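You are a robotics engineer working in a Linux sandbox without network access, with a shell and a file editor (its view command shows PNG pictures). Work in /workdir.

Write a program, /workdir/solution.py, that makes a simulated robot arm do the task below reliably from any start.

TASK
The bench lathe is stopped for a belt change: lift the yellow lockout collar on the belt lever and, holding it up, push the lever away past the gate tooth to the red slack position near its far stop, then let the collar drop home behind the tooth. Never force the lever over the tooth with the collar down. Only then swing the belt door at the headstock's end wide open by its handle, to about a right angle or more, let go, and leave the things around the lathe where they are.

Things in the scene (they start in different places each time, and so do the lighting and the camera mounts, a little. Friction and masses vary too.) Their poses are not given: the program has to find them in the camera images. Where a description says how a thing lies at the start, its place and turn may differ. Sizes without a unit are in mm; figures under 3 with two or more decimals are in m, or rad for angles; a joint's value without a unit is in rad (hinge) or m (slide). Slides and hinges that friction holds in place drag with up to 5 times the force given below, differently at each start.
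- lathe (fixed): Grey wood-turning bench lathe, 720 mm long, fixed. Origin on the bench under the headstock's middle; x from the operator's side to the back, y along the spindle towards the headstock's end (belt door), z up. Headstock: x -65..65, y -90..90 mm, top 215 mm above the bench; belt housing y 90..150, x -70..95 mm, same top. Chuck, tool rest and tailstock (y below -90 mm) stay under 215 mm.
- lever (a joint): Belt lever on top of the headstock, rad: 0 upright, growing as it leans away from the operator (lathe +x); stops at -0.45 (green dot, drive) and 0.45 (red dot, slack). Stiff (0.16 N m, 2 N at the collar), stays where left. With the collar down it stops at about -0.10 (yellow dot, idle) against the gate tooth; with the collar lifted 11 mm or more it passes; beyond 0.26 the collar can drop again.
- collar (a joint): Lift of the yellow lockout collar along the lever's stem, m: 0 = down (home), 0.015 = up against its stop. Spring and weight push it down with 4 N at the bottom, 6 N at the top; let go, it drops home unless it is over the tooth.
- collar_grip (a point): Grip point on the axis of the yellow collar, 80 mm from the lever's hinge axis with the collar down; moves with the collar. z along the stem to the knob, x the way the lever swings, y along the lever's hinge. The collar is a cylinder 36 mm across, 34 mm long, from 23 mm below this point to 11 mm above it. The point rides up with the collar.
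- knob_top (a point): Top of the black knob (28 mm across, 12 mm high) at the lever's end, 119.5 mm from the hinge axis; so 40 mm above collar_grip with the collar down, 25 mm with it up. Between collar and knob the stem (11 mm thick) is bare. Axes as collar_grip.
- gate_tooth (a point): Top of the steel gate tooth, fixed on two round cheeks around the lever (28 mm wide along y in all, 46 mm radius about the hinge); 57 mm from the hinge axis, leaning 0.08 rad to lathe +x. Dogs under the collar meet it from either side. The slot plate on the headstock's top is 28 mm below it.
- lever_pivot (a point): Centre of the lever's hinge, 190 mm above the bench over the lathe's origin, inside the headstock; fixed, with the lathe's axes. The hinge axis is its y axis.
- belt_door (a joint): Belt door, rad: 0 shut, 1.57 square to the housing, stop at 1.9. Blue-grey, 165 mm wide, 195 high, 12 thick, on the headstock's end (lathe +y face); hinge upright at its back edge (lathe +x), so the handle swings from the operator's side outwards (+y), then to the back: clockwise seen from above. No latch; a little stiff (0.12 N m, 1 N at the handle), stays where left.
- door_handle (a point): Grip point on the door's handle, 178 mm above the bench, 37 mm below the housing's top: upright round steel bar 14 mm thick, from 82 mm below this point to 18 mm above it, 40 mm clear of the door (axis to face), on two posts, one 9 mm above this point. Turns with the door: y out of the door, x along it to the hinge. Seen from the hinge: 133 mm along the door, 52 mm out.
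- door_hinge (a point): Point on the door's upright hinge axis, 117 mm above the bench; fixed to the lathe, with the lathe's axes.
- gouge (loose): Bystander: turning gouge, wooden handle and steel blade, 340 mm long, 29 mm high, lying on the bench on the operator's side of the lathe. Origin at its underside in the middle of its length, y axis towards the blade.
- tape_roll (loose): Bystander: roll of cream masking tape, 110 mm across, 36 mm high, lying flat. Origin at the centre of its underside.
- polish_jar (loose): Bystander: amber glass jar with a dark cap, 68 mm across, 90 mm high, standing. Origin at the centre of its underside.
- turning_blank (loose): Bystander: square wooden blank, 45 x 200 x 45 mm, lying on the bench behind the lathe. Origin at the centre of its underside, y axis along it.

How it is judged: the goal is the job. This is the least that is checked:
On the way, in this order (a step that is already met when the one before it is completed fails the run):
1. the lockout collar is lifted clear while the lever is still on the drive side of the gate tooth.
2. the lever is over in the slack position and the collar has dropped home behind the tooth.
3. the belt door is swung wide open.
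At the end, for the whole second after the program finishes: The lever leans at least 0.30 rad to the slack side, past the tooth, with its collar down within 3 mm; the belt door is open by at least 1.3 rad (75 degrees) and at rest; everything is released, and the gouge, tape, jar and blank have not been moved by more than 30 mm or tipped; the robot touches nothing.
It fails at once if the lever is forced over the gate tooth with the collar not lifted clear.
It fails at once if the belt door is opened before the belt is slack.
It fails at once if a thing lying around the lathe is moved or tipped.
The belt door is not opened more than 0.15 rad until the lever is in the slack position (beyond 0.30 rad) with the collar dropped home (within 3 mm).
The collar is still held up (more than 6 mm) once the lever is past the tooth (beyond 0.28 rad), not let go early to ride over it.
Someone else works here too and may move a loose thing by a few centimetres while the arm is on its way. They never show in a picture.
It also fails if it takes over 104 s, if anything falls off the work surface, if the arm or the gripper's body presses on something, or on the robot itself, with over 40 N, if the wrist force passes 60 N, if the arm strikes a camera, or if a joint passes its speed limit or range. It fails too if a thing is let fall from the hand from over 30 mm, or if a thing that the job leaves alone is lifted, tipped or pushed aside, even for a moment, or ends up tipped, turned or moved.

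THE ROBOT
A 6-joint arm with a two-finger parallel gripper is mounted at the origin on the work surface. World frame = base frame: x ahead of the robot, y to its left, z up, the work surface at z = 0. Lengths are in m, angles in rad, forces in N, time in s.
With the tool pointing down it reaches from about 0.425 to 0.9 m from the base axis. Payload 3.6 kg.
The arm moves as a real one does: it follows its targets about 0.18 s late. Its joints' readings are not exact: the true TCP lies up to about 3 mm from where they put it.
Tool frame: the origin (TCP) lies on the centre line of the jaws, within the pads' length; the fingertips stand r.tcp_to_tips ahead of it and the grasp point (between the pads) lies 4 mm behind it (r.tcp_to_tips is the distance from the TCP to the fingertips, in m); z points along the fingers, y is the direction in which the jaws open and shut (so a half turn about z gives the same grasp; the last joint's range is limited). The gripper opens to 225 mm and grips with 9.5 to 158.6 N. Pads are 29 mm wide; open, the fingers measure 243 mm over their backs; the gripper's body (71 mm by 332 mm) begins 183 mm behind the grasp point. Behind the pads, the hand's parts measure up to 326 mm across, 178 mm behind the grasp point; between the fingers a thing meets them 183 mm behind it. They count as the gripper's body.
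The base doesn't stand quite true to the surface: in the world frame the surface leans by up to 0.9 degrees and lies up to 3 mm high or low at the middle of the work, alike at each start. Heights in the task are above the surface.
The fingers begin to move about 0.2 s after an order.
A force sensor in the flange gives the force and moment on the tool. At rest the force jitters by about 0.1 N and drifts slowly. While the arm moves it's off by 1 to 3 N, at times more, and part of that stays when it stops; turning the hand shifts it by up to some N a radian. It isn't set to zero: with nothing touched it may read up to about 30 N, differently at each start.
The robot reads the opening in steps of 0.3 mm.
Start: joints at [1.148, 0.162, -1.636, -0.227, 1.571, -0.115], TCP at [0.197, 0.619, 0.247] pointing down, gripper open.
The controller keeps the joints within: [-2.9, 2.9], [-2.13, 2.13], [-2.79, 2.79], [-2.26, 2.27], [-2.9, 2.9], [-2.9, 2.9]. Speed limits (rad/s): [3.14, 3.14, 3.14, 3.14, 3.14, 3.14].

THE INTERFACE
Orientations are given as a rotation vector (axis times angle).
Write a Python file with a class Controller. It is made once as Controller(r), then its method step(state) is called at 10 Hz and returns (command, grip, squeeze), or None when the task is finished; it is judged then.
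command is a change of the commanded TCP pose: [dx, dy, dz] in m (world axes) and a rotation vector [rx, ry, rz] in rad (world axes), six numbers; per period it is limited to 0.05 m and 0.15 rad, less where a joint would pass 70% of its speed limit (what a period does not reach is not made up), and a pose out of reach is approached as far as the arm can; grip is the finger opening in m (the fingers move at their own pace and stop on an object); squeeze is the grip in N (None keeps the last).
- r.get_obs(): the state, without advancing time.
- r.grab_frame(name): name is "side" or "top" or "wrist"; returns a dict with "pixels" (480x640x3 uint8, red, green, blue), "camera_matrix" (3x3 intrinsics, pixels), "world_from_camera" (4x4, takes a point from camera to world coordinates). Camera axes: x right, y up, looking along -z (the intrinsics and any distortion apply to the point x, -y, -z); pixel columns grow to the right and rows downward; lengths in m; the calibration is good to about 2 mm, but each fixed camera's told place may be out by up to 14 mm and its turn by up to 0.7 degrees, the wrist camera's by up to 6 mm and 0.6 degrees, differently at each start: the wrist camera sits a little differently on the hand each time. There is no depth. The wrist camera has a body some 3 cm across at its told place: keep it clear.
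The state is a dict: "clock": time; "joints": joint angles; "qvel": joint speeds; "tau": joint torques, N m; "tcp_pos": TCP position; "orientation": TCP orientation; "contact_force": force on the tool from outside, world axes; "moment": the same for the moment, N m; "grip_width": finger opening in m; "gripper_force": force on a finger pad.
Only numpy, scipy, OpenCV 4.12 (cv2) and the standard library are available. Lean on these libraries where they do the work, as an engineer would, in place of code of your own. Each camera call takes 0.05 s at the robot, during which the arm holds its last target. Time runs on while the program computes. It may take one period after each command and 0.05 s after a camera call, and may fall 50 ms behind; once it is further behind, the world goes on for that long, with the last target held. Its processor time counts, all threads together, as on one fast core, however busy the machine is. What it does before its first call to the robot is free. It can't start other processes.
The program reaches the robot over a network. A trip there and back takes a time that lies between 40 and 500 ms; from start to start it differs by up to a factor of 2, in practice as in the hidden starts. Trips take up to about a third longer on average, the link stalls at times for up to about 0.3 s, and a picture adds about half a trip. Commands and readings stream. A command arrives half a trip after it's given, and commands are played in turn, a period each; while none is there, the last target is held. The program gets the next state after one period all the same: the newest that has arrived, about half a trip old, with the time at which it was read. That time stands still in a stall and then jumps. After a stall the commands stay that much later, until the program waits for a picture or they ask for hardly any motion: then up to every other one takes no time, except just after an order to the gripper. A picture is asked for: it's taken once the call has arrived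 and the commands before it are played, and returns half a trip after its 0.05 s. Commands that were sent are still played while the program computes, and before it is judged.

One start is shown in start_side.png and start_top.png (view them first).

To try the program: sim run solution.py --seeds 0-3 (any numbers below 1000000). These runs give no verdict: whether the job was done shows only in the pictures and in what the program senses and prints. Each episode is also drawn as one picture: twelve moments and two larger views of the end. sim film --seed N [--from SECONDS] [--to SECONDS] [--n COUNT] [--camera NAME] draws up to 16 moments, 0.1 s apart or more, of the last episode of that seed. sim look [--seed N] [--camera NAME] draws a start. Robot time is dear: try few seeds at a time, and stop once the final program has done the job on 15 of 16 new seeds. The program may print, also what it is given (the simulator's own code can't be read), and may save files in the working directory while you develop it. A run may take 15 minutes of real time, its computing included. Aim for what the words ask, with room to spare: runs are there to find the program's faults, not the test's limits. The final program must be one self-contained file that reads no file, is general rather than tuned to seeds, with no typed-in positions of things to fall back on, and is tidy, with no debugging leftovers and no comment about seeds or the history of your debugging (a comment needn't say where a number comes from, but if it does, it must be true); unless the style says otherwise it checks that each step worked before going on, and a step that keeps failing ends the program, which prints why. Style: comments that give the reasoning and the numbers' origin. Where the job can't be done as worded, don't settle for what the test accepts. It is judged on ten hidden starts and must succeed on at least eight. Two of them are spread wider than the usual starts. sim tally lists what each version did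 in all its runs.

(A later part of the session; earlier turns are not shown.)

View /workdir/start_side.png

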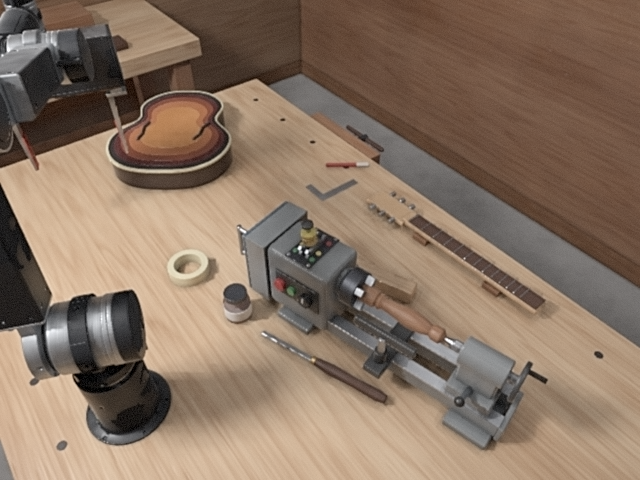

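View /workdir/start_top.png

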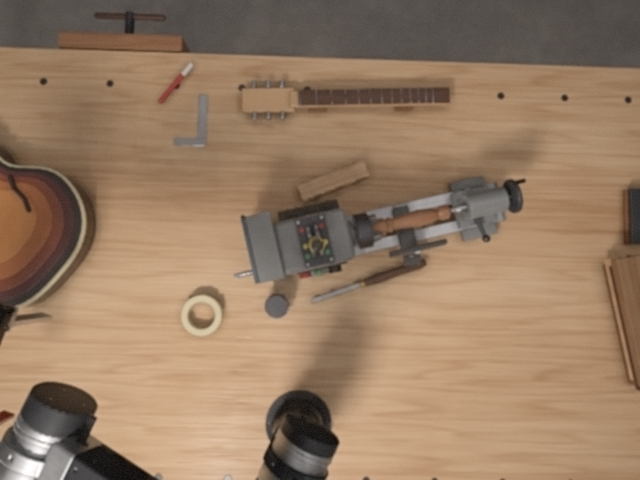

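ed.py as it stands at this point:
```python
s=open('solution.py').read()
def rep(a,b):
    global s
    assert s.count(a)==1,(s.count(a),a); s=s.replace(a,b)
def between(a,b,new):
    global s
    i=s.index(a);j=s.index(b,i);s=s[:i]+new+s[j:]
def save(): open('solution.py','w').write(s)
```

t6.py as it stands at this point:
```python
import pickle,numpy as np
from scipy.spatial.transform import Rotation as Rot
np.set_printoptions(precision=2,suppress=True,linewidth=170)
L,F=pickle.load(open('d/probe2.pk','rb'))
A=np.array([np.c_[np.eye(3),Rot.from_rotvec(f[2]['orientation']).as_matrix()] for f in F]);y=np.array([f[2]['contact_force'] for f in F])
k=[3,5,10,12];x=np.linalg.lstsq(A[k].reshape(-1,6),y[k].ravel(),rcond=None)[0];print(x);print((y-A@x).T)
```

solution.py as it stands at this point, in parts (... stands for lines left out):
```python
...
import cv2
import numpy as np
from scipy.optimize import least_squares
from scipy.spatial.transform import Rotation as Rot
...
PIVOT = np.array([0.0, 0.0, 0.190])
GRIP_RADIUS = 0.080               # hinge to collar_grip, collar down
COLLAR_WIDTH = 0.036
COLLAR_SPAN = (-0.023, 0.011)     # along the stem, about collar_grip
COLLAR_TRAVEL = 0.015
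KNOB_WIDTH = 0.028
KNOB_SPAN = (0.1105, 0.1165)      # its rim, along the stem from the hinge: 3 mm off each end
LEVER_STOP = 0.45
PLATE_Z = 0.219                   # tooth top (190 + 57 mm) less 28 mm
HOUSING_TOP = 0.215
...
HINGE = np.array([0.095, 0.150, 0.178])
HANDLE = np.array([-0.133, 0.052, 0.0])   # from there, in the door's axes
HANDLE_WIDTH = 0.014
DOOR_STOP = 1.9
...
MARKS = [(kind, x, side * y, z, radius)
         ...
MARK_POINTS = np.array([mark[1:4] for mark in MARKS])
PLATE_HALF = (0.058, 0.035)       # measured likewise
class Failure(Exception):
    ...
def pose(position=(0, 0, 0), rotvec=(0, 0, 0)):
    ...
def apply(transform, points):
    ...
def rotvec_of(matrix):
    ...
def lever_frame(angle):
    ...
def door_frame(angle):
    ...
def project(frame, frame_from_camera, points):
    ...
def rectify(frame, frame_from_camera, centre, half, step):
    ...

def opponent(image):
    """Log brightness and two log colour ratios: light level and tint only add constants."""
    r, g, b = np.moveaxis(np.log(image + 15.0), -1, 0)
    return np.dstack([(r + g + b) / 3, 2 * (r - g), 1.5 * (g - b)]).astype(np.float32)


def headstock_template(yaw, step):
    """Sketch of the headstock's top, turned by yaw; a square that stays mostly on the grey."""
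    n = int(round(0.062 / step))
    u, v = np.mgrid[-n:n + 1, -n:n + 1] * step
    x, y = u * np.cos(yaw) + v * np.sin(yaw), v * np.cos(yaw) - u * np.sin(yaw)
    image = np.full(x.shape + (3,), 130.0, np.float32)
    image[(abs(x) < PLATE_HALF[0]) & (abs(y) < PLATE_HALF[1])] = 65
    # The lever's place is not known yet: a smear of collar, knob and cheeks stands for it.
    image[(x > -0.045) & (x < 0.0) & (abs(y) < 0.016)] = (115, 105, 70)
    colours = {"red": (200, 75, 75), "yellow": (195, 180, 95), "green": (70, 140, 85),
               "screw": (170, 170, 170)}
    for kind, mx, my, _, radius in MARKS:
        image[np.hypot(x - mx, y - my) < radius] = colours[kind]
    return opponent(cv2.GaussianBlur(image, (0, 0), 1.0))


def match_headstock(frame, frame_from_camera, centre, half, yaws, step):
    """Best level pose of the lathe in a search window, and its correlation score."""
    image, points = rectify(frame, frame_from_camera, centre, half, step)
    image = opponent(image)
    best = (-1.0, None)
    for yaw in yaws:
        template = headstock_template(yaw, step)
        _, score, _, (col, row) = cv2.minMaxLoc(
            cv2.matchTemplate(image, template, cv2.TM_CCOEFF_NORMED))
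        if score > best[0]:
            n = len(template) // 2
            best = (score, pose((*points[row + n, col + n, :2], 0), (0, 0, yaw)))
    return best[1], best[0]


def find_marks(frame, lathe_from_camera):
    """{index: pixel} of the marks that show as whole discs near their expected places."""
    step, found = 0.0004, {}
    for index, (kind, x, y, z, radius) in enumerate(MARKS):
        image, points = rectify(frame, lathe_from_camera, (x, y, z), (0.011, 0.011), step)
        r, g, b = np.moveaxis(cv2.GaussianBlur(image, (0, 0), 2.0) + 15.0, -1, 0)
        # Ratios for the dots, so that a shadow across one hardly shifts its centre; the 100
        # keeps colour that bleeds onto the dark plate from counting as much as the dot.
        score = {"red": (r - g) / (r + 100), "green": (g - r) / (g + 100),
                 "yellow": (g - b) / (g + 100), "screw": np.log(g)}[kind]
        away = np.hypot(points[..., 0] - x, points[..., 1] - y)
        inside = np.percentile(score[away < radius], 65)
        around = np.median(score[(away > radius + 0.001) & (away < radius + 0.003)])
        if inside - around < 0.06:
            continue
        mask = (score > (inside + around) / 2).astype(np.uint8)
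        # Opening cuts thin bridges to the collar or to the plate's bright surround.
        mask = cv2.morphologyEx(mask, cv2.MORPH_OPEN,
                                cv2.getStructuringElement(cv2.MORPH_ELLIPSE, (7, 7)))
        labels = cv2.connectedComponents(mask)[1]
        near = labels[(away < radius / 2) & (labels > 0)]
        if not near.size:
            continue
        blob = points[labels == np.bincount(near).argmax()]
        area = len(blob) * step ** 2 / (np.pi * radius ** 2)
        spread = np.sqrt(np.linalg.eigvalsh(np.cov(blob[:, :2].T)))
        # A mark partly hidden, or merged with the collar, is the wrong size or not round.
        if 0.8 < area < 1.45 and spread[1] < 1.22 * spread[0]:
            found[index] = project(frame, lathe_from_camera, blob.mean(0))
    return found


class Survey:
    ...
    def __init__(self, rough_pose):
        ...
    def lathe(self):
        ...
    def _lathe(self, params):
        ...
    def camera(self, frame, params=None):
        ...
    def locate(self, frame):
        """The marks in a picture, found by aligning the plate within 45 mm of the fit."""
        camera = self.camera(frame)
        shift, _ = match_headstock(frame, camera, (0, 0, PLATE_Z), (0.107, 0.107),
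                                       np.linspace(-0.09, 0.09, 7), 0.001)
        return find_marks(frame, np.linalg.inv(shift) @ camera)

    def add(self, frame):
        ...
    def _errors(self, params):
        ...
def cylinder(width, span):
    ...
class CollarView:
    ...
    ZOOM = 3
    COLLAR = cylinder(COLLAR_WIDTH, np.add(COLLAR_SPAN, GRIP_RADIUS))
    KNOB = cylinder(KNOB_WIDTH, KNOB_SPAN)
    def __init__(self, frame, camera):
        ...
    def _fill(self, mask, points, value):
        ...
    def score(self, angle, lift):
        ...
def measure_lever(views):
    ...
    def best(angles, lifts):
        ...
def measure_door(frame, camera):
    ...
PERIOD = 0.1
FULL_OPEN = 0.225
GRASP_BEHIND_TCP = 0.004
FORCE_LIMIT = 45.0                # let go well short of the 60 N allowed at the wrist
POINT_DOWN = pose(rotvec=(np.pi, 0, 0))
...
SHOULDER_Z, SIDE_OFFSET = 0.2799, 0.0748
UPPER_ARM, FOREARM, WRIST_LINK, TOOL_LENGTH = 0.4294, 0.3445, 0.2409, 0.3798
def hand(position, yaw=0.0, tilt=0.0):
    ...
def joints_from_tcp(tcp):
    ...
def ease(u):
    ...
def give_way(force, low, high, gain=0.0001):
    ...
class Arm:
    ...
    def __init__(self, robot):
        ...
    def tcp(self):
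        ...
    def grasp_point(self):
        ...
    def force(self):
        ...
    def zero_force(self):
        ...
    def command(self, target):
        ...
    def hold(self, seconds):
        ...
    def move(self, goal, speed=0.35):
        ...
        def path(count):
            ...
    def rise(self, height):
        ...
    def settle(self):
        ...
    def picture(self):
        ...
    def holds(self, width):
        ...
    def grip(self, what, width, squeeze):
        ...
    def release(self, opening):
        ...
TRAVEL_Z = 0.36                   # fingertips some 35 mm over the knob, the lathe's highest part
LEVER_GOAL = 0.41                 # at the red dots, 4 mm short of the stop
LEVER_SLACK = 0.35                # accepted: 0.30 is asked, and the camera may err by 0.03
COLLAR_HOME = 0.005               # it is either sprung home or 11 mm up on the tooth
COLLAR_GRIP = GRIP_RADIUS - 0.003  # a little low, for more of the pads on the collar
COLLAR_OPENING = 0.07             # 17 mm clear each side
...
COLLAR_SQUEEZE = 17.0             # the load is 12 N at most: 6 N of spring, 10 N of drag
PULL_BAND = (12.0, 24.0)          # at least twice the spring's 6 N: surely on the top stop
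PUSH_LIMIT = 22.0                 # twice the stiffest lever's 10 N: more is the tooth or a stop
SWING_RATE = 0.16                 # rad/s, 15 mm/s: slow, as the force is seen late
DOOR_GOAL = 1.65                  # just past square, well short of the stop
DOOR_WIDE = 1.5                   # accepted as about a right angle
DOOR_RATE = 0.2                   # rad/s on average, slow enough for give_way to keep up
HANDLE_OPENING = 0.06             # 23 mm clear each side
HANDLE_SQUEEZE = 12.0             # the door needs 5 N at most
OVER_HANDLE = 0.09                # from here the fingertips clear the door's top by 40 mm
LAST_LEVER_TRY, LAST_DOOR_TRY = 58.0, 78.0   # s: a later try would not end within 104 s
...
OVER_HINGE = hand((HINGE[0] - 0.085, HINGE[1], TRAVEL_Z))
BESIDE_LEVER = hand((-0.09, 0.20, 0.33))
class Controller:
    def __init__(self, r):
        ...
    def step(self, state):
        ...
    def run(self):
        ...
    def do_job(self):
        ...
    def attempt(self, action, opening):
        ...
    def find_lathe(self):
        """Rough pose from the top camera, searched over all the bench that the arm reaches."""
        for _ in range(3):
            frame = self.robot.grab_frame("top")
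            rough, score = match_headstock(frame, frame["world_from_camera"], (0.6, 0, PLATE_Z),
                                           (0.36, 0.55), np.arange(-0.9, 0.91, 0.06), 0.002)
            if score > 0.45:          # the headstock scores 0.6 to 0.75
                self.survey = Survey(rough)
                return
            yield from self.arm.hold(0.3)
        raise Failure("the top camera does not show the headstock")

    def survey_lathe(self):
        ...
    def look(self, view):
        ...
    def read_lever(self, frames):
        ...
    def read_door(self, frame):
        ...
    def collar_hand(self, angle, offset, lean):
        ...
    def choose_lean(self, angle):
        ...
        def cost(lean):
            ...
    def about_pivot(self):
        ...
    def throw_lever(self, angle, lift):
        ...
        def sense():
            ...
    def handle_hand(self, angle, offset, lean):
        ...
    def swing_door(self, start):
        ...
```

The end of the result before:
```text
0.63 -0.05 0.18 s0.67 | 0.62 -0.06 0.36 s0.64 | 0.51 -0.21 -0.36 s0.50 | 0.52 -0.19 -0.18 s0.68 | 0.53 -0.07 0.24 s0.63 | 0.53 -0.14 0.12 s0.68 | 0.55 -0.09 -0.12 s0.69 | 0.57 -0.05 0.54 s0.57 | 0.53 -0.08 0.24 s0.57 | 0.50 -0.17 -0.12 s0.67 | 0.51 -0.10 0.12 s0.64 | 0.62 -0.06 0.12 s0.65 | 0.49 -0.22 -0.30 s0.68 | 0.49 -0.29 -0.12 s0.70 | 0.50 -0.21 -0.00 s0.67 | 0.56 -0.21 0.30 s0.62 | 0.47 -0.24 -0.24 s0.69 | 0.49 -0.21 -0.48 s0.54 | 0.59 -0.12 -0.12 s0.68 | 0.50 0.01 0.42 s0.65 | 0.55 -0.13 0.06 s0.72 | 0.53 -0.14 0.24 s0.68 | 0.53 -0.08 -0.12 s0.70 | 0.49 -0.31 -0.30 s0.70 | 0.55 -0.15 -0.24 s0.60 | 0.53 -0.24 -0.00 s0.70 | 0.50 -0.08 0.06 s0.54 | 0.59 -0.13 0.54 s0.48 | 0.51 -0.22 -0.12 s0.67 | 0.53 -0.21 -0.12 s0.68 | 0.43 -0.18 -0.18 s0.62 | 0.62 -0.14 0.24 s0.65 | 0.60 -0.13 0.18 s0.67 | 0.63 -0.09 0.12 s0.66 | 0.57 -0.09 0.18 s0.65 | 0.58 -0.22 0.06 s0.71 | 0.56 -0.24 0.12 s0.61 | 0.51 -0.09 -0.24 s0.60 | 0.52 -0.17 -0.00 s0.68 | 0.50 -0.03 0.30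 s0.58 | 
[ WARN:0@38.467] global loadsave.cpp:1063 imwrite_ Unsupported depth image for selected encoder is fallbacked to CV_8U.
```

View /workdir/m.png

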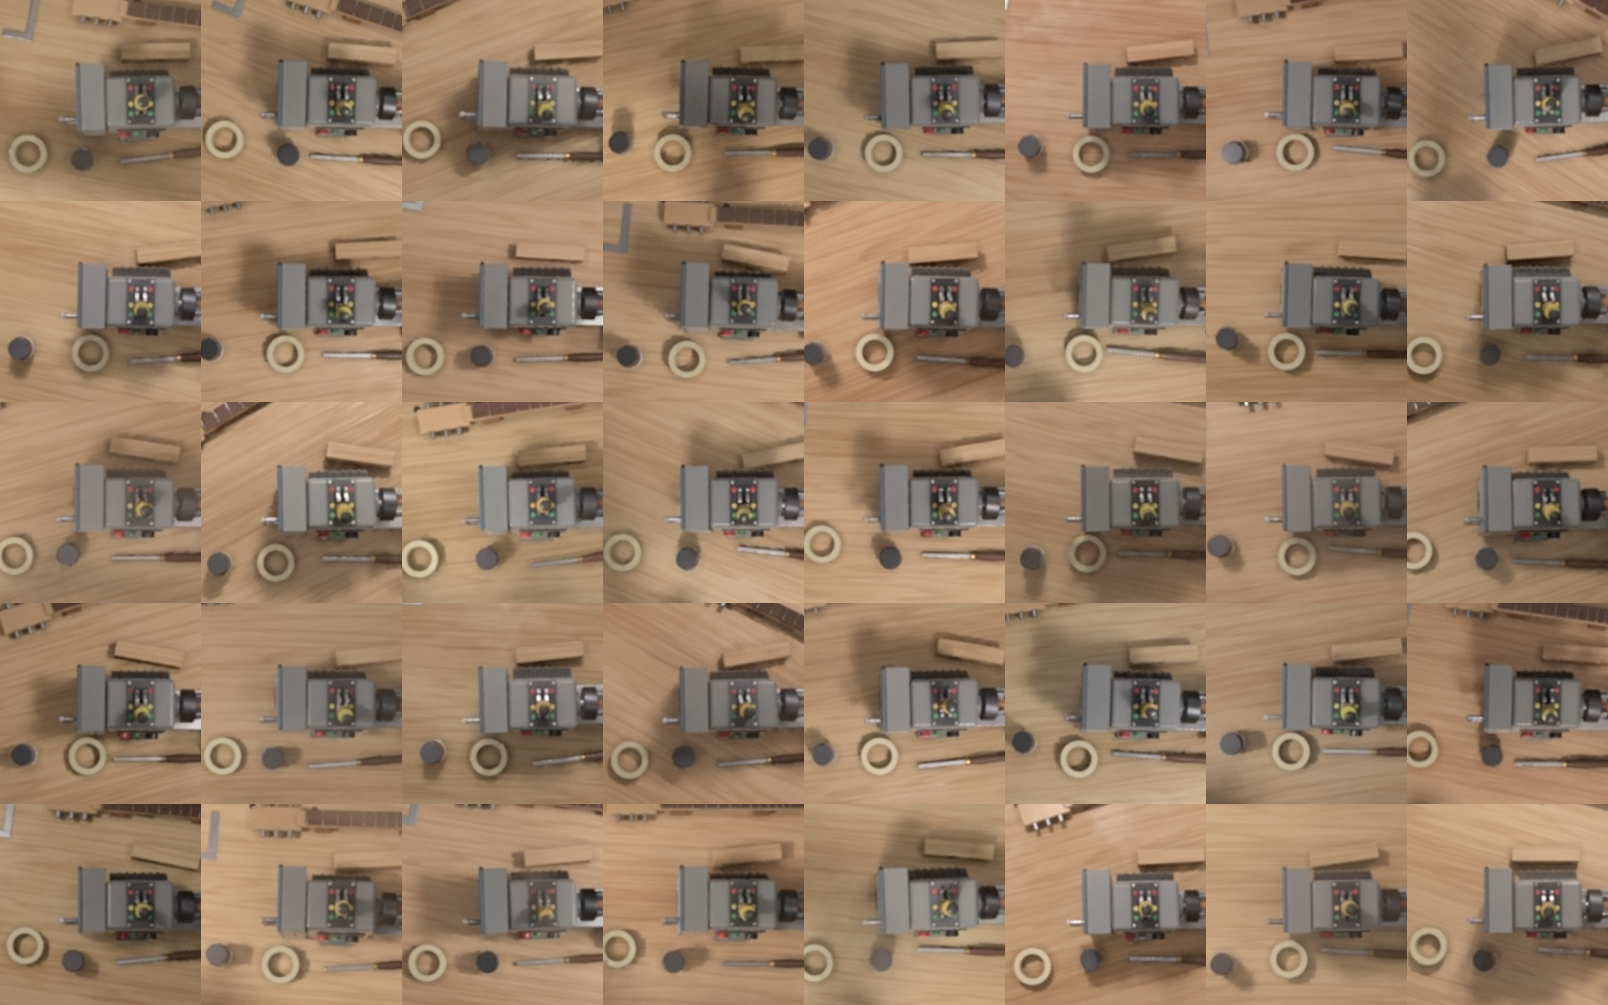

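```bash
cd /workdir; python3 - <<'E'
from ed import *
between("def headstock_template","    image[(abs(x) < PLATE",'''def headstock_template(step):
    """Sketch of the flat of the headstock's top (rows x, columns y), in opponent colours."""
    nx, ny = round(0.060 / step), round(0.075 / step)
    x, y = np.mgrid[-nx:nx + 1, -ny:ny + 1] * step
    image = np.full(x.shape + (3,), 130.0, np.float32)
''')
between("def match_headstock","def find_marks",'''def match_headstock(frame, frame_from_camera, centre, half, yaws, step):
    """Best level pose of the lathe in a square window about centre (x, y), and its correlation."""
    template = headstock_template(step)
    best = (-1.0, None)
    for yaw in yaws:
        window = pose((*centre, 0), (0, 0, yaw))
        image, points = rectify(frame, np.linalg.inv(window) @ frame_from_camera,
                                (0, 0, PLATE_Z), (half, half), step)
        _, score, _, (col, row) = cv2.minMaxLoc(
            cv2.matchTemplate(opponent(image), template, cv2.TM_CCOEFF_NORMED))
        if score > best[0]:
            middle = points[row + template.shape[0] // 2, col + template.shape[1] // 2]
            best = (score, window @ pose((*middle[:2], 0)))
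    return best[1], best[0]


''')
rep('''(0, 0, PLATE_Z), (0.107, 0.107),
                                       np.linspace''','''(0, 0), 0.12, np.linspace''')
rep('''(0.6, 0, PLATE_Z),
                                           (0.36, 0.55), np.arange(-0.9, 0.91, 0.06), 0.002)''','''(0.6, 0), 0.55,
                                           np.arange(-0.96, 0.97, 0.06), 0.0025)''')
rep("searched over all the bench that the arm reaches","searched over the bench ahead of the robot")
save()
E
python3 - <<'E'
from solution import *
import pickle,time,glob
f=dict(pickle.load(open('d/probe2.pk','rb'))[1][0][1]);I=[]
for i,fn in enumerate(open('looks.txt').read().split()):
    f['pixels']=cv2.imread(fn)[...,::-1].copy();t=time.process_time()
    T,s=match_headstock(f,f['world_from_camera'],(.6,0),.55,np.arange(-.96,.97,.06),.0025);t=time.process_time()-t
    s2=0
    if i%4==0:
        c=project(f,f['world_from_camera'],apply(T,(0,0,PLATE_Z))).astype(int);cv2.circle(f['pixels'],tuple(map(int,c)),34,(125,125,125),-1)
        s2=match_headstock(f,f['world_from_camera'],(.6,0),.55,np.arange(-.96,.97,.06),.0025)[1]
    print('%.2f %.2f %.2f s%.2f/%.2f'%(T[0,3],T[1,3],rotvec_of(T)[2],s,s2),end=' | ')
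print(t)
for fn in sorted(glob.glob('d/r_*'))[-8:]:
    L,F,lathe,par,rough=pickle.load(open(fn,'rb'));S=Survey(rough);F=[f for n,f in F if n=='wrist']
    for f in F[:8]:S.add(f)
    print('  ',[len(v[1]) for v in S.views],'%.2f'%S.rms,((S.lathe-lathe)[:3,3]*1e3).round(1),np.round(measure_door(F[-1],S.camera(F[-1])),2))
E
```

```text
0.63 -0.05 0.18 s0.74/0.45 | 0.62 -0.06 0.36 s0.77/0.00 | 0.51 -0.21 -0.36 s0.64/0.00 | 0.51 -0.19 -0.24 s0.76/0.00 | 0.53 -0.07 0.24 s0.77/0.48 | 0.53 -0.14 0.12 s0.75/0.00 | 0.55 -0.09 -0.12 s0.76/0.00 | 0.57 -0.05 0.54 s0.73/0.00 | 0.53 -0.08 0.24 s0.67/0.46 | 0.50 -0.16 -0.12 s0.75/0.00 | 0.52 -0.10 0.12 s0.69/0.00 | 0.62 -0.06 0.12 s0.72/0.00 | 0.49 -0.23 -0.30 s0.76/0.51 | 0.49 -0.28 -0.12 s0.78/0.00 | 0.50 -0.22 0.00 s0.69/0.00 | 0.56 -0.21 0.30 s0.71/0.00 | 0.47 -0.24 -0.24 s0.78/0.47 | 0.49 -0.21 -0.48 s0.66/0.00 | 0.59 -0.12 -0.12 s0.74/0.00 | 0.50 0.01 0.42 s0.79/0.00 | 0.56 -0.13 0.06 s0.76/0.45 | 0.53 -0.14 0.24 s0.74/0.00 | 0.53 -0.08 -0.12 s0.75/0.00 | 0.49 -0.31 -0.30 s0.78/0.00 | 0.55 -0.15 -0.24 s0.70/0.47 | 0.54 -0.24 0.00 s0.74/0.00 | 0.50 -0.08 0.06 s0.59/0.00 | 0.59 -0.13 0.54 s0.64/0.00 | 0.51 -0.22 -0.12 s0.74/0.50 | 0.53 -0.21 -0.12 s0.75/0.00 | 0.44 -0.18 -0.18 s0.72/0.00 | 0.62 -0.14 0.24 s0.76/0.00 | 0.60 -0.13 0.18 s0.74/0.48 | 0.63 -0.09 0.12 s0.71/0.00 | 0.57 -0.09 0.18 s0.71/0.00 | 0.58 -0.22 0.06 s0.76/0.00 | 0.56 -0.24 0.18 s0.71/0.47 | 0.51 -0.09 -0.24 s0.69/0.00 | 0.52 -0.17 0.00 s0.71/0.00 | 0.50 -0.04 0.30 s0.67/0.00 | 1.2834004010000086
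   [8, 8, 5, 7, 8] 0.20 [-0.1 -0.   0.1] [0.  0.3]
   [7, 6, 7, 6, 6, 6, 6, 6] 0.17 [-0.2 -0.2  0.1] [1.62 0.45]
   [7, 8, 6, 6, 8, 6, 6, 6] 0.18 [ 0.  -0.5  0.2] [0.   0.49]
   [7, 7, 7, 6, 7, 5, 6, 6] 0.17 [ 0.2 -0.7 -0.1] [1.61 0.4 ]
   [7, 8, 6, 6, 8, 6, 6, 6] 0.19 [ 0. -0. -0.] [1.61 0.45]
   [8, 7, 8, 8, 8, 5, 5, 5] 0.21 [-0.   0.1  0. ] [1.61 0.42]
   [7, 7, 8, 8, 9, 6, 6, 6] 0.22 [-0.   0.1  0. ] [1.62 0.49]
   [8, 8, 5, 7, 8, 5, 6, 4] 0.20 [ 0.1 -0.1 -0. ] [1.61 0.41]
```

```bash
cd /workdir; cat > t16.py <<'E'
import pickle,sys
base=open('solution.py').read()
wl,wr,wb,hp=map(float,sys.argv[1:])
src=base.replace("    return np.dstack([(r + g + b) / 3, 2 * (r - g), 1.5 * (g - b)]).astype(np.float32)",f"    o=np.dstack([{wl}*(r + g + b) / 3, {wr} * (r - g), {wb} * (g - b)]).astype(np.float32)\n    return o-cv2.GaussianBlur(o,(0,0),{hp}) if {hp} else o")
exec(src);cv2.setNumThreads(1)
f=dict(pickle.load(open('d/probe2.pk','rb'))[1][0][1]);A=[];B=[]
for i,fn in enumerate(open('looks.txt').read().split()):
    if i%4 and i not in(2,17,26,27,39):continue
    f['pixels']=cv2.imread(fn)[...,::-1].copy()
    T,s=match_headstock(f,f['world_from_camera'],(.6,0),.55,np.arange(-.96,.97,.06),.0025);A.append(s)
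    c=project(f,f['world_from_camera'],apply(T,(0,0,PLATE_Z))).astype(int);cv2.circle(f['pixels'],tuple(map(int,c)),34,(125,125,125),-1)
    B.append(match_headstock(f,f['world_from_camera'],(.6,0),.55,np.arange(-.96,.97,.06),.0025)[1])
print(sys.argv[1:],np.round([min(A),np.median(A),max(B),min(np.array(A)-B)],2))
E
for a in "1 2 1.5 0" "0.6 2 1.5 0" "1 2 1.5 4" "0.6 2.5 1.5 4"; do python3 t16.py $a & done; wait
```

```text
['1', '2', '1.5', '0'] [0.59 0.71 0.51 0.14]
['0.6', '2', '1.5', '0'] [0.66 0.73 0.42 0.3 ]
['1', '2', '1.5', '4'] [0.39 0.51 0.25 0.15]
['0.6', '2.5', '1.5', '4'] [0.52 0.62 0.32 0.21]
```

```bash
cd /workdir; python3 - <<'E'
from ed import *
rep('''    """Log brightness and two log colour ratios: light level and tint only add constants."""''','''    """Log brightness and two log colour ratios: light level and tint only add constants.

    Brightness counts least, because glare can make the dark plate as light as the headstock.
    """''')
rep("[(r + g + b) / 3, 2 *","[0.2 * (r + g + b), 2 *")
rep("# the headstock scores 0.6 to 0.75","# the headstock scores about 0.7, other things up to 0.4")
save()
E
cat solution.py; awk 'length>100{print FILENAME": "FNR}' solution.py
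```

```text
"""Slacken a bench lathe's belt through its lockout collar, then open the belt door.

1. The top camera gives the headstock's rough pose.
2. Several wrist views of the marks on the slot plate give its fine pose together with the wrist
   camera's mounting error; the collar's outline in them gives the lever's angle.
3. The hand grips the collar, pulls it against its top stop, carries the lever over to slack and
   lets the collar drop. A picture must confirm that before the door is touched.
4. The hand takes the handle round the hinge, lets go and rises; a picture confirms that too.

The hand stays above the loose things throughout, so where they lie does not matter to it.
"""
import cv2
import numpy as np
from scipy.optimize import least_squares
from scipy.spatial.transform import Rotation as Rot

# ---------------------------------------------------------------------------
# The lathe, in its own frame (m, rad). From the task sheet unless noted.
# ---------------------------------------------------------------------------
PIVOT = np.array([0.0, 0.0, 0.190])
GRIP_RADIUS = 0.080               # hinge to collar_grip, collar down
COLLAR_WIDTH = 0.036
COLLAR_SPAN = (-0.023, 0.011)     # along the stem, about collar_grip
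COLLAR_TRAVEL = 0.015
KNOB_WIDTH = 0.028
KNOB_SPAN = (0.1105, 0.1165)      # its rim, along the stem from the hinge: 3 mm off each end
LEVER_STOP = 0.45
PLATE_Z = 0.219                   # tooth top (190 + 57 mm) less 28 mm
HOUSING_TOP = 0.215
# The door's hinge, at the handle's height: the housing's corner, as logged door arcs confirm.
HINGE = np.array([0.095, 0.150, 0.178])
HANDLE = np.array([-0.133, 0.052, 0.0])   # from there, in the door's axes
HANDLE_WIDTH = 0.014
DOOR_STOP = 1.9

# Marks on the slot plate as (kind, x, y, z, radius), measured in wrist pictures.
MARKS = [(kind, x, side * y, z, radius)
         for kind, x, y, z, radius in (("red", 0.032, 0.024, PLATE_Z, 0.006),
                                       ("yellow", -0.008, 0.0234, PLATE_Z, 0.006),
                                       ("green", -0.032, 0.024, PLATE_Z, 0.006),
                                       ("screw", 0.052, 0.029, PLATE_Z + 0.0013, 0.004),
                                       ("screw", -0.052, 0.029, PLATE_Z + 0.0013, 0.004))
         for side in (1, -1)]
MARK_POINTS = np.array([mark[1:4] for mark in MARKS])
PLATE_HALF = (0.058, 0.035)       # measured likewise


class Failure(Exception):
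    """A step that cannot be completed; the text says why."""


def pose(position=(0, 0, 0), rotvec=(0, 0, 0)):
    """4x4 transform from a position and a rotation vector."""
    out = np.eye(4)
    out[:3, :3] = Rot.from_rotvec(rotvec).as_matrix()
    out[:3, 3] = position
    return out


def apply(transform, points):
    return np.asarray(points) @ transform[:3, :3].T + transform[:3, 3]


def rotvec_of(matrix):
    return Rot.from_matrix(matrix[:3, :3]).as_rotvec()


def lever_frame(angle):
    """Lathe from lever: origin on the hinge, z along the stem."""
    return pose(PIVOT, (0, angle, 0))


def door_frame(angle):
    """Lathe from door: origin on the hinge; it opens clockwise seen from above."""
    return pose(HINGE, (0, 0, -angle))


# ---------------------------------------------------------------------------
# Vision
# ---------------------------------------------------------------------------
def project(frame, frame_from_camera, points):
    """Pixels of points given in any frame, from the camera's pose in that frame."""
    k = frame["camera_matrix"]
    c = apply(np.linalg.inv(frame_from_camera), points)
    depth = np.maximum(-c[..., 2], 1e-3)
    return np.stack([k[0, 2] + k[0, 0] * c[..., 0] / depth,
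                     k[1, 2] - k[1, 1] * c[..., 1] / depth], -1)


def rectify(frame, frame_from_camera, centre, half, step):
    """The picture laid on a level plane about centre (rows x, columns y), and its points."""
    nx, ny = (int(round(h / step)) for h in half)
    points = np.zeros((2 * nx + 1, 2 * ny + 1, 3))
    points[..., :2] = np.moveaxis(np.mgrid[-nx:nx + 1, -ny:ny + 1], 0, -1) * step
    points += centre
    uv = project(frame, frame_from_camera, points).astype(np.float32)
    image = cv2.remap(frame["pixels"], uv[..., 0], uv[..., 1], cv2.INTER_LINEAR)
    return image.astype(np.float32), points


def opponent(image):
    """Log brightness and two log colour ratios: light level and tint only add constants.

    Brightness counts least, because glare can make the dark plate as light as the headstock.
    """
    r, g, b = np.moveaxis(np.log(image + 15.0), -1, 0)
    return np.dstack([0.2 * (r + g + b), 2 * (r - g), 1.5 * (g - b)]).astype(np.float32)


def headstock_template(step):
    """Sketch of the flat of the headstock's top (rows x, columns y), in opponent colours."""
    nx, ny = round(0.060 / step), round(0.075 / step)
    x, y = np.mgrid[-nx:nx + 1, -ny:ny + 1] * step
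    image = np.full(x.shape + (3,), 130.0, np.float32)
    image[(abs(x) < PLATE_HALF[0]) & (abs(y) < PLATE_HALF[1])] = 65
    # The lever's place is not known yet: a smear of collar, knob and cheeks stands for it.
    image[(x > -0.045) & (x < 0.0) & (abs(y) < 0.016)] = (115, 105, 70)
    colours = {"red": (200, 75, 75), "yellow": (195, 180, 95), "green": (70, 140, 85),
               "screw": (170, 170, 170)}
    for kind, mx, my, _, radius in MARKS:
        image[np.hypot(x - mx, y - my) < radius] = colours[kind]
    return opponent(cv2.GaussianBlur(image, (0, 0), 1.0))


def match_headstock(frame, frame_from_camera, centre, half, yaws, step):
    """Best level pose of the lathe in a square window about centre (x, y), and its correlation."""
    template = headstock_template(step)
    best = (-1.0, None)
    for yaw in yaws:
        window = pose((*centre, 0), (0, 0, yaw))
        image, points = rectify(frame, np.linalg.inv(window) @ frame_from_camera,
                                (0, 0, PLATE_Z), (half, half), step)
        _, score, _, (col, row) = cv2.minMaxLoc(
            cv2.matchTemplate(opponent(image), template, cv2.TM_CCOEFF_NORMED))
        if score > best[0]:
            middle = points[row + template.shape[0] // 2, col + template.shape[1] // 2]
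            best = (score, window @ pose((*middle[:2], 0)))
    return best[1], best[0]


def find_marks(frame, lathe_from_camera):
    """{index: pixel} of the marks that show as whole discs near their expected places."""
    step, found = 0.0004, {}
    for index, (kind, x, y, z, radius) in enumerate(MARKS):
        image, points = rectify(frame, lathe_from_camera, (x, y, z), (0.011, 0.011), step)
        r, g, b = np.moveaxis(cv2.GaussianBlur(image, (0, 0), 2.0) + 15.0, -1, 0)
        # Ratios for the dots, so that a shadow across one hardly shifts its centre; the 100
        # keeps colour that bleeds onto the dark plate from counting as much as the dot.
        score = {"red": (r - g) / (r + 100), "green": (g - r) / (g + 100),
                 "yellow": (g - b) / (g + 100), "screw": np.log(g)}[kind]
        away = np.hypot(points[..., 0] - x, points[..., 1] - y)
        inside = np.percentile(score[away < radius], 65)
        around = np.median(score[(away > radius + 0.001) & (away < radius + 0.003)])
        if inside - around < 0.06:
            continue
        mask = (score > (inside + around) / 2).astype(np.uint8)
        # Opening cuts thin bridges to the collar or to the plate's bright surround.
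        mask = cv2.morphologyEx(mask, cv2.MORPH_OPEN,
                                cv2.getStructuringElement(cv2.MORPH_ELLIPSE, (7, 7)))
        labels = cv2.connectedComponents(mask)[1]
        near = labels[(away < radius / 2) & (labels > 0)]
        if not near.size:
            continue
        blob = points[labels == np.bincount(near).argmax()]
        area = len(blob) * step ** 2 / (np.pi * radius ** 2)
        spread = np.sqrt(np.linalg.eigvalsh(np.cov(blob[:, :2].T)))
        # A mark partly hidden, or merged with the collar, is the wrong size or not round.
        if 0.8 < area < 1.45 and spread[1] < 1.22 * spread[0]:
            found[index] = project(frame, lathe_from_camera, blob.mean(0))
    return found


class Survey:
    """The lathe's pose and the wrist camera's mounting error, fitted to all wrist views.

    Both come out in the frame that the joint readings give, so the part of the arm's error
    that is alike over the headstock cancels when the hand goes there.
    """

    def __init__(self, rough_pose):
        self.rough = rough_pose
        self.params = np.zeros(12)
        self.views = []
        self.rms = 0.0

    @property
    def lathe(self):
        return self._lathe(self.params)

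    def _lathe(self, params):
        # Turned about the plate, not the bench, so that lean and place stay independent.
        return (self.rough @ pose(params[:3] + (0, 0, PLATE_Z), params[3:6])
                @ pose((0, 0, -PLATE_Z)))

    def camera(self, frame, params=None):
        """Lathe from camera for a wrist picture."""
        params = self.params if params is None else params
        return (np.linalg.inv(self._lathe(params)) @ frame["world_from_camera"]
                @ pose(params[6:9], params[9:]))

    def locate(self, frame):
        """The marks in a picture, found by aligning the plate within 45 mm of the fit."""
        camera = self.camera(frame)
        shift, _ = match_headstock(frame, camera, (0, 0), 0.12, np.linspace(-0.09, 0.09, 7), 0.001)
        return find_marks(frame, np.linalg.inv(shift) @ camera)

    def add(self, frame):
        """Take a picture into the fit; False if too few marks show in it."""
        marks = self.locate(frame)
        if len(marks) < 3:
            return False
        self.views.append((frame, list(marks), np.array(list(marks.values()))))
        # Priors, from the stated tolerances: bench height and lean, and the camera's mount,
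        # whose turn also takes up the wrist joints' errors.
        sigma = np.r_[0.03, 0.03, 0.004, 0.01, 0.01, 0.1, [0.004] * 3, [0.012] * 3]
        fit = least_squares(lambda p: np.r_[self._errors(p) / 0.4, p / sigma], self.params,
                            x_scale=sigma, loss="soft_l1", f_scale=2.0, max_nfev=25)
        self.params = fit.x
        self.rms = np.sqrt(np.mean(self._errors(fit.x) ** 2))
        return True

    def _errors(self, params):
        return np.concatenate([
            (project(frame, self.camera(frame, params), MARK_POINTS[ids]) - pixels).ravel()
            for frame, ids, pixels in self.views])


def cylinder(width, span):
    """Points round both rims of a cylinder on the z axis."""
    t = np.linspace(0, 2 * np.pi, 20, endpoint=False)
    return np.array([(width / 2 * np.cos(a), width / 2 * np.sin(a), z) for z in span for a in t])


class CollarView:
    """One wrist picture, prepared for comparing with the collar's outline."""
    ZOOM = 3
    COLLAR = cylinder(COLLAR_WIDTH, np.add(COLLAR_SPAN, GRIP_RADIUS))
    KNOB = cylinder(KNOB_WIDTH, KNOB_SPAN)

    def __init__(self, frame, camera):
        self.frame, self.camera = frame, camera
        sweep = np.vstack([apply(lever_frame(a), np.vstack([self.COLLAR, self.KNOB]))
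                           for a in (-0.5, 0.0, 0.5)])
        uv = project(frame, camera, sweep)
        self.corner = uv.min(0) - 6
        size = ((uv.max(0) + 6 - self.corner) * self.ZOOM).astype(int)
        warp = np.c_[np.eye(2), -self.corner] * self.ZOOM
        image = cv2.warpAffine(frame["pixels"], warp, tuple(size)).astype(np.float32) + 15.0
        # White balance on the grey headstock, either side of the plate.
        grey = [rectify(frame, camera, (0, y, HOUSING_TOP), (0.04, 0.015), 0.002)[0] for y in (-0.06, 0.06)]
        grey = np.median(np.reshape(grey, (-1, 3)), axis=0) + 15.0
        r, g, b = np.moveaxis(image * (grey.mean() / grey), -1, 0)
        warmth = cv2.GaussianBlur((np.minimum(r, g) - b) / g, (0, 0), 1.0).astype(np.float32)
        # From -1 (grey, black, red or green) to 1 (collar; but also bench and yellow dots).
        warm = np.clip((warmth - 0.17) / 0.06, -1, 1)
        # The collar's hue can be near the bench's, so warmth counts for it only where the
        # background is grey: over the headstock's top, off the yellow dots.
        on_grey = np.zeros(warm.shape, np.uint8)
        self._fill(on_grey, [(x, y, HOUSING_TOP) for x in (-0.06, 0.06) for y in (-0.085, 0.085)], 1)
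        for kind, x, y, z, radius in MARKS:
            if kind == "yellow":
                self._fill(on_grey, cylinder(2 * radius + 0.002, (z,)) + (x, y, 0), 0)
        self.for_collar = np.where(on_grey, warm, np.minimum(warm, 0))
        self.for_knob = np.minimum(-warm, 0)      # the black knob is never warm

    def _fill(self, mask, points, value):
        uv = (project(self.frame, self.camera, points) - self.corner) * self.ZOOM
        hull = cv2.convexHull(np.round(uv * 16).astype(np.int32))
        return cv2.fillConvexPoly(mask, hull, value, shift=4)

    def score(self, angle, lift):
        """Evidence summed over the collar and the knob in front of it, and the collar's area."""
        lever = lever_frame(angle)
        blank = np.zeros(self.for_collar.shape, np.uint8)
        knob = self._fill(blank.copy(), apply(lever, self.KNOB), 1) > 0
        collar = (self._fill(blank, apply(lever, self.COLLAR + (0, 0, lift)), 1) > 0) & ~knob
        return self.for_collar[collar].sum() + self.for_knob[knob].sum(), collar.sum()


def measure_lever(views):
    """(lever angle, collar lift, mean evidence) that fit the views best; coarse, then fine."""
    def best(angles, lifts):
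        return max(((a, h) for a in angles for h in lifts),
                   key=lambda c: sum(view.score(*c)[0] for view in views))
    angle, lift = best(np.arange(-0.48, 0.49, 0.04), (0.0, 0.007, 0.014))
    angle, lift = best(angle + np.linspace(-0.04, 0.04, 7), lift + np.linspace(-0.004, 0.004, 5))
    angle, lift = best(angle + np.linspace(-0.01, 0.01, 5), lift + np.linspace(-0.001, 0.001, 5))
    total, area = np.sum([view.score(angle, lift) for view in views], axis=0)
    return angle, lift, total / max(area, 1)


def measure_door(frame, camera):
    """(door angle, contrast) from a picture taken over the hinge.

    From there the door shows edge-on at any angle, as a blue-grey strip on the orange bench.
    """
    red, _, blue = np.moveaxis(np.log(frame["pixels"] + 15.0), -1, 0)
    blueness = (blue - red).astype(np.float32)
    # The door's top face; only the part near the hinge, which the fingers never hide.
    along, out = np.meshgrid(np.linspace(-0.10, -0.025, 30), np.linspace(0.002, 0.012, 6))
    strip = np.dstack([along, out, np.full_like(along, HOUSING_TOP - HINGE[2])])
    angles = np.arange(0.0, DOOR_STOP, 0.01)
    scores = []
    for angle in angles:
        uv = project(frame, camera, apply(door_frame(angle), strip)).astype(np.float32)
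        scores.append(cv2.remap(blueness, uv[..., 0], uv[..., 1], cv2.INTER_LINEAR).mean())
    return angles[np.argmax(scores)], max(scores) - np.median(scores)
< truncated lines 308-466 >
...      yield self.command(self.target)
            if self.holds(width) and self.state["gripper_force"] > 0.8 * squeeze:
                return
        raise Failure(f"the fingers closed to {self.state['grip_width'] * 1e3:.0f} mm, "
                      f"not on the {what}")

    def release(self, opening):
        self.opening, self.gripping = opening, False
        for _ in range(30):
            yield self.command(self.target)
            if self.state["grip_width"] > opening - 0.008:
                return
        raise Failure("the fingers did not open")


# ---------------------------------------------------------------------------
# The job
# ---------------------------------------------------------------------------
TRAVEL_Z = 0.36                   # fingertips some 35 mm over the knob, the lathe's highest part
LEVER_GOAL = 0.41                 # at the red dots, 4 mm short of the stop
LEVER_SLACK = 0.35                # accepted: 0.30 is asked, and the camera may err by 0.03
COLLAR_HOME = 0.005               # it is either sprung home or 11 mm up on the tooth
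COLLAR_GRIP = GRIP_RADIUS - 0.003  # a little low, for more of the pads on the collar
COLLAR_OPENING = 0.07             # 17 mm clear each side
# The pads slip at about twice the squeeze (measured). A joint that turns back in contact sticks
# and throws the hand some 4 mm off its path; light grips turn that into slip instead of force.
COLLAR_SQUEEZE = 17.0             # the load is 12 N at most: 6 N of spring, 10 N of drag
PULL_BAND = (12.0, 24.0)          # at least twice the spring's 6 N: surely on the top stop
PUSH_LIMIT = 22.0                 # twice the stiffest lever's 10 N: more is the tooth or a stop
SWING_RATE = 0.16                 # rad/s, 15 mm/s: slow, as the force is seen late
DOOR_GOAL = 1.65                  # just past square, well short of the stop
DOOR_WIDE = 1.5                   # accepted as about a right angle
DOOR_RATE = 0.2                   # rad/s on average, slow enough for give_way to keep up
HANDLE_OPENING = 0.06             # 23 mm clear each side
HANDLE_SQUEEZE = 12.0             # the door needs 5 N at most
OVER_HANDLE = 0.09                # from here the fingertips clear the door's top by 40 mm
LAST_LEVER_TRY, LAST_DOOR_TRY = 58.0, 78.0   # s: a later try would not end within 104 s
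# Views for checking, given that the wrist camera rides 85 mm ahead of the fingers. The second
# sees the slack lever 45 degrees off its stem, where the collar's height shows well.
OVER_HINGE = hand((HINGE[0] - 0.085, HINGE[1], TRAVEL_Z))
BESIDE_LEVER = hand((-0.09, 0.20, 0.33))


class Controller:
    def __init__(self, r):
        self.robot = r
        self.arm = Arm(r)
        self.survey = None
        self.script = self.run()

    def step(self, state):
        self.arm.state = state
        return next(self.script, None)

    def run(self):
        try:
            yield from self.do_job()
        except Failure as failure:
            print(f"Stopped: {failure}.")

    def do_job(self):
        yield from self.find_lathe()
        angle, lift = yield from self.survey_lathe()
        if angle > 0:
            raise Failure(f"the lever seems to start past the gate tooth, at {angle:.2f} rad")

        for attempt in range(3):
            if attempt and self.arm.state["clock"] > LAST_LEVER_TRY:
                break
            yield from self.attempt(self.throw_lever(angle, lift), COLLAR_OPENING)
            # The open fingers pass either side of the lever as the hand straightens and rises.
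            yield from self.arm.move(self.survey.lathe @ hand((0, 0, TRAVEL_Z)), 0.25)
            over_hinge = yield from self.look(OVER_HINGE)
            angle, lift = self.read_lever([over_hinge, (yield from self.look(BESIDE_LEVER))])
            if angle > LEVER_SLACK and lift < COLLAR_HOME:
                break
        if angle <= LEVER_SLACK or lift >= COLLAR_HOME:
            raise Failure(f"the lever stays at {angle:.2f} rad with the collar "
                          f"{lift * 1e3:.0f} mm up, so the door was left shut")

        door = self.read_door(over_hinge)
        for attempt in range(3):
            if door > DOOR_WIDE or (attempt and self.arm.state["clock"] > LAST_DOOR_TRY):
                break
            yield from self.attempt(self.swing_door(door), HANDLE_OPENING)
            yield from self.arm.rise(HINGE[2] + OVER_HANDLE)
            door = self.read_door((yield from self.look(OVER_HINGE)))
        if door <= DOOR_WIDE:
            raise Failure(f"the door stays at {door:.2f} rad")
        print(f"Done: lever at {angle:.2f} rad, collar {lift * 1e3:.1f} mm, door at {door:.2f} rad.")

    def attempt(self, action, opening):
        """Run a contact step and let go, whatever comes of it: the next picture judges it."""
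        try:
            yield from action
        except Failure as failure:
            print(f"Letting go: {failure}.")
        yield from self.arm.release(opening)

    # -- looking ------------------------------------------------------------
    def find_lathe(self):
        """Rough pose from the top camera, searched over the bench ahead of the robot."""
        for _ in range(3):
            frame = self.robot.grab_frame("top")
            rough, score = match_headstock(frame, frame["world_from_camera"], (0.6, 0), 0.55,
                                           np.arange(-0.96, 0.97, 0.06), 0.0025)
            if score > 0.45:          # the headstock scores about 0.7, other things up to 0.4
                self.survey = Survey(rough)
                return
            yield from self.arm.hold(0.3)
        raise Failure("the top camera does not show the headstock")

    def survey_lathe(self):
        """Wrist views of the slot plate; returns the lever's angle and the collar's lift.

        Opposite turns of the hand reveal the camera's sideways error, opposite tilts its error
        along the fingers. The open fingers straddle the lever, well above the headstock.
        """
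        arm, survey = self.arm, self.survey
        yield from arm.rise(TRAVEL_Z)
        # Turns are counted from the arm's own direction, to keep the last joint in range.
        heading = np.arctan2(survey.lathe[1, 3], survey.lathe[0, 3]) - rotvec_of(survey.lathe)[2]
        lean = self.choose_lean(-LEVER_STOP)
        for view in (hand((0, 0, TRAVEL_Z), heading + 1.4),
                     hand((0, 0, TRAVEL_Z), heading - 1.4),
                     hand((0, 0, 0.33)),
                     hand((0.02, 0, 0.30), tilt=min(lean + LEVER_GOAL, 0.35)),
                     hand((-0.02, 0, 0.30), tilt=max(lean - LEVER_STOP, -0.35))):
            yield from self.look(view)
        if len(survey.views) < 4 or survey.rms > 0.8:     # a sound fit leaves 0.2 pixel
            raise Failure("the slot plate's marks do not give a consistent pose")
        return self.read_lever([frame for frame, _, _ in survey.views])

    def look(self, view):
        """A wrist picture from a pose in the lathe's frame; each one also refines the survey."""
        yield from self.arm.move(self.survey.lathe @ view)
        frame = yield from self.arm.picture()
        self.survey.add(frame)
        return frame

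    def read_lever(self, frames):
        angle, lift, evidence = measure_lever(
            [CollarView(frame, self.survey.camera(frame)) for frame in frames])
        if evidence < 0.15:           # a well-seen collar gives 0.5 or more
            raise Failure("the yellow collar is not to be seen")
        return angle, max(lift, 0.0)

    def read_door(self, frame):
        angle, contrast = measure_door(frame, self.survey.camera(frame))
        if contrast < 0.15:           # door against bench gives about 0.45
            raise Failure("the belt door is not to be seen")
        return angle

    # -- the lever ----------------------------------------------------------
    def collar_hand(self, angle, offset, lean):
        """TCP pose on the collar, jaws along the hinge; offset is in the lever's axes."""
        return (self.survey.lathe @ lever_frame(angle)
                @ hand(np.add(offset, (0, 0, COLLAR_GRIP)), tilt=lean))

    def choose_lean(self, angle):
        """The hand's tilt from the stem: the least that keeps the elbow easy for the whole swing."""
        def cost(lean):
            near = joints_from_tcp(self.collar_hand(angle, (0, 0, 0), lean))[2]
            far = joints_from_tcp(self.collar_hand(LEVER_STOP, (0, 0, 0.025), lean))[2]
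            # Joint 3 runs from -2.79 (folded) to 0 (straight); keep well away from both.
            return max(-2.15 - near, far + 0.85, 0) + 0.05 * abs(lean)
        return min(np.linspace(-0.4, 0.4, 17), key=cost)

    def about_pivot(self):
        """(angle, radius) of the grasp point about the lever's hinge, by the joint readings."""
        x, _, z = apply(np.linalg.inv(self.survey.lathe), self.arm.grasp_point) - PIVOT
        return np.array([np.arctan2(x, z), np.hypot(x, z)])

    def throw_lever(self, angle, lift):
        """Grip the collar, draw it up to its stop and carry it over to slack.

        The hand turns with the lever, so the pads need not slip. Under load the arm falls a
        few millimetres short of its targets, so progress is judged by the readings.
        """
        arm = self.arm
        lean = self.choose_lean(angle)
        lift = 0.0 if lift < COLLAR_HOME else lift    # only on a retry can it rest on the tooth
        offset = np.array([0, 0, lift])
        arm.opening = COLLAR_OPENING
        if abs(apply(np.linalg.inv(self.survey.lathe), arm.grasp_point)[1]) > 0.01:
            yield from arm.move(self.survey.lathe @ hand((0, 0, TRAVEL_Z)))   # from the door's side
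        yield from arm.move(self.collar_hand(angle, offset + (0, 0, 0.015), lean), 0.15)
        # Coming up to the grip from below sets the joints turning the way of the lift, so
        # that none sticks in it. The fingertips stay 9 mm or more over the plate.
        yield from arm.move(self.collar_hand(angle, offset - (0, 0, 0.008), lean), 0.06)
        yield from arm.hold(0.3)
        yield from arm.move(self.collar_hand(angle, offset, lean), 0.02)
        yield from arm.grip("collar", COLLAR_WIDTH, COLLAR_SQUEEZE)
        origin = self.about_pivot() - (angle, lift)

        def sense():
            """Lever angle, collar lift, and the force on the hand in the lever's axes."""
            if not arm.holds(COLLAR_WIDTH):
                raise Failure("the collar slipped from the fingers")
            # Travel beyond the top stop can only be the pads slipping: do not count it.
            origin[1] = max(origin[1], self.about_pivot()[1] - COLLAR_TRAVEL)
            turned, lifted = self.about_pivot() - origin
            return turned, lifted, (self.survey.lathe @ lever_frame(turned))[:3, :3].T @ arm.force

        # Lift. The collar is up when both the travel and the pull of its top stop say so.
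        low, high = np.array([-3, -3, -PULL_BAND[1]]), np.array([3, 3, -PULL_BAND[0]])
        gain = np.array([0.0001, 0.0001, 0.00025])    # quicker along the stem, where it can slip
        for _ in range(80):
            _, lifted, force = sense()
            if lifted > COLLAR_TRAVEL - 0.002 and -force[2] > 10:
                break
            offset += give_way(force, low, high, gain)
            if offset[2] < COLLAR_TRAVEL:
                offset[2] += 0.01 * PERIOD
            yield arm.command(self.collar_hand(angle, offset, lean))
        else:
            raise Failure(f"the collar rose only {lifted * 1e3:.0f} mm under {-force[2]:.0f} N")

        # Swing, still pulling; the lever waits whenever the collar may have sunk.
        low[0], high[0] = -np.inf, np.inf
        for i in range(140):
            turned, lifted, force = sense()
            if turned > LEVER_GOAL - 0.02:
                break
            if -force[0] > PUSH_LIMIT:
                if turned > LEVER_SLACK:
                    break             # the far stop
                raise Failure(f"the lever is blocked at {turned:.2f} rad")
            offset += give_way(force, low, high, gain)
            if lifted > COLLAR_TRAVEL - 0.0015 or -force[2] > 10:
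                # A soft start, as joints turn back here; past the goal only a creep, to make
                # up what the arm falls short.
                rate = SWING_RATE * min((i + 1) / 15, 1)
                angle = max(min(angle + rate * PERIOD, LEVER_GOAL), angle + 0.015 * PERIOD)
            yield arm.command(self.collar_hand(angle, offset, lean))
        else:
            raise Failure(f"the lever got no further than {turned:.2f} rad")

    # -- the door -----------------------------------------------------------
    def handle_hand(self, angle, offset, lean):
        """TCP pose on the handle, jaws along the door so that the posts pass between them."""
        return self.survey.lathe @ door_frame(angle) @ hand(HANDLE + offset, np.pi / 2, lean)

    def swing_door(self, start):
        """Grip the handle from above and take it round the hinge, the hand turning with it."""
        arm = self.arm
        offset, above = np.zeros(3), (0, 0, OVER_HANDLE)
        # Leaning the hand over the door adds reach for a far lathe; even at 0.3 rad the
        # fingers stay 8 mm off the door's top edge.
        for lean in np.linspace(0, -0.3, 7):
            if joints_from_tcp(self.handle_hand(DOOR_GOAL, above, lean))[2] < -0.8:
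                break
        arm.opening = HANDLE_OPENING
        # As at the collar, the last 5 mm before the grip go the way the work will.
        behind = start - 0.035
        yield from arm.move(self.handle_hand(behind, above, lean))
        yield from arm.move(self.handle_hand(behind, offset, lean), 0.12)
        yield from arm.move(self.handle_hand(start, offset, lean), 0.02)
        yield from arm.grip("door handle", HANDLE_WIDTH, HANDLE_SQUEEZE)

        radial = HANDLE / np.linalg.norm(HANDLE)
        steps = int((DOOR_GOAL - start) / DOOR_RATE / PERIOD) + 5
        for i in range(1, steps + 11):    # the last ten let the arm catch up
            if not arm.holds(HANDLE_WIDTH):
                raise Failure("the handle slipped from the fingers")
            # The door's axes as the readings have them, to match the age of the force.
            axes = (arm.tcp @ np.linalg.inv(hand((0, 0, 0), np.pi / 2, lean)))[:3, :3]
            force = axes.T @ arm.force
            if abs(np.cross(radial, force)[2]) > 20:      # four times the stiffest door
                raise Failure("the door is blocked")
            # Give way towards the hinge and in height, where the door cannot.
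            outward, upward = give_way(np.array([force @ radial, force[2]]), -3, 3)
            offset += outward * radial + (0, 0, upward)
            angle = start + (DOOR_GOAL - start) * ease(min(i / steps, 1))
            yield arm.command(self.handle_hand(angle, offset, lean))
solution.py: 250
solution.py: 259
solution.py: 341
solution.py: 555
solution.py: 626
```

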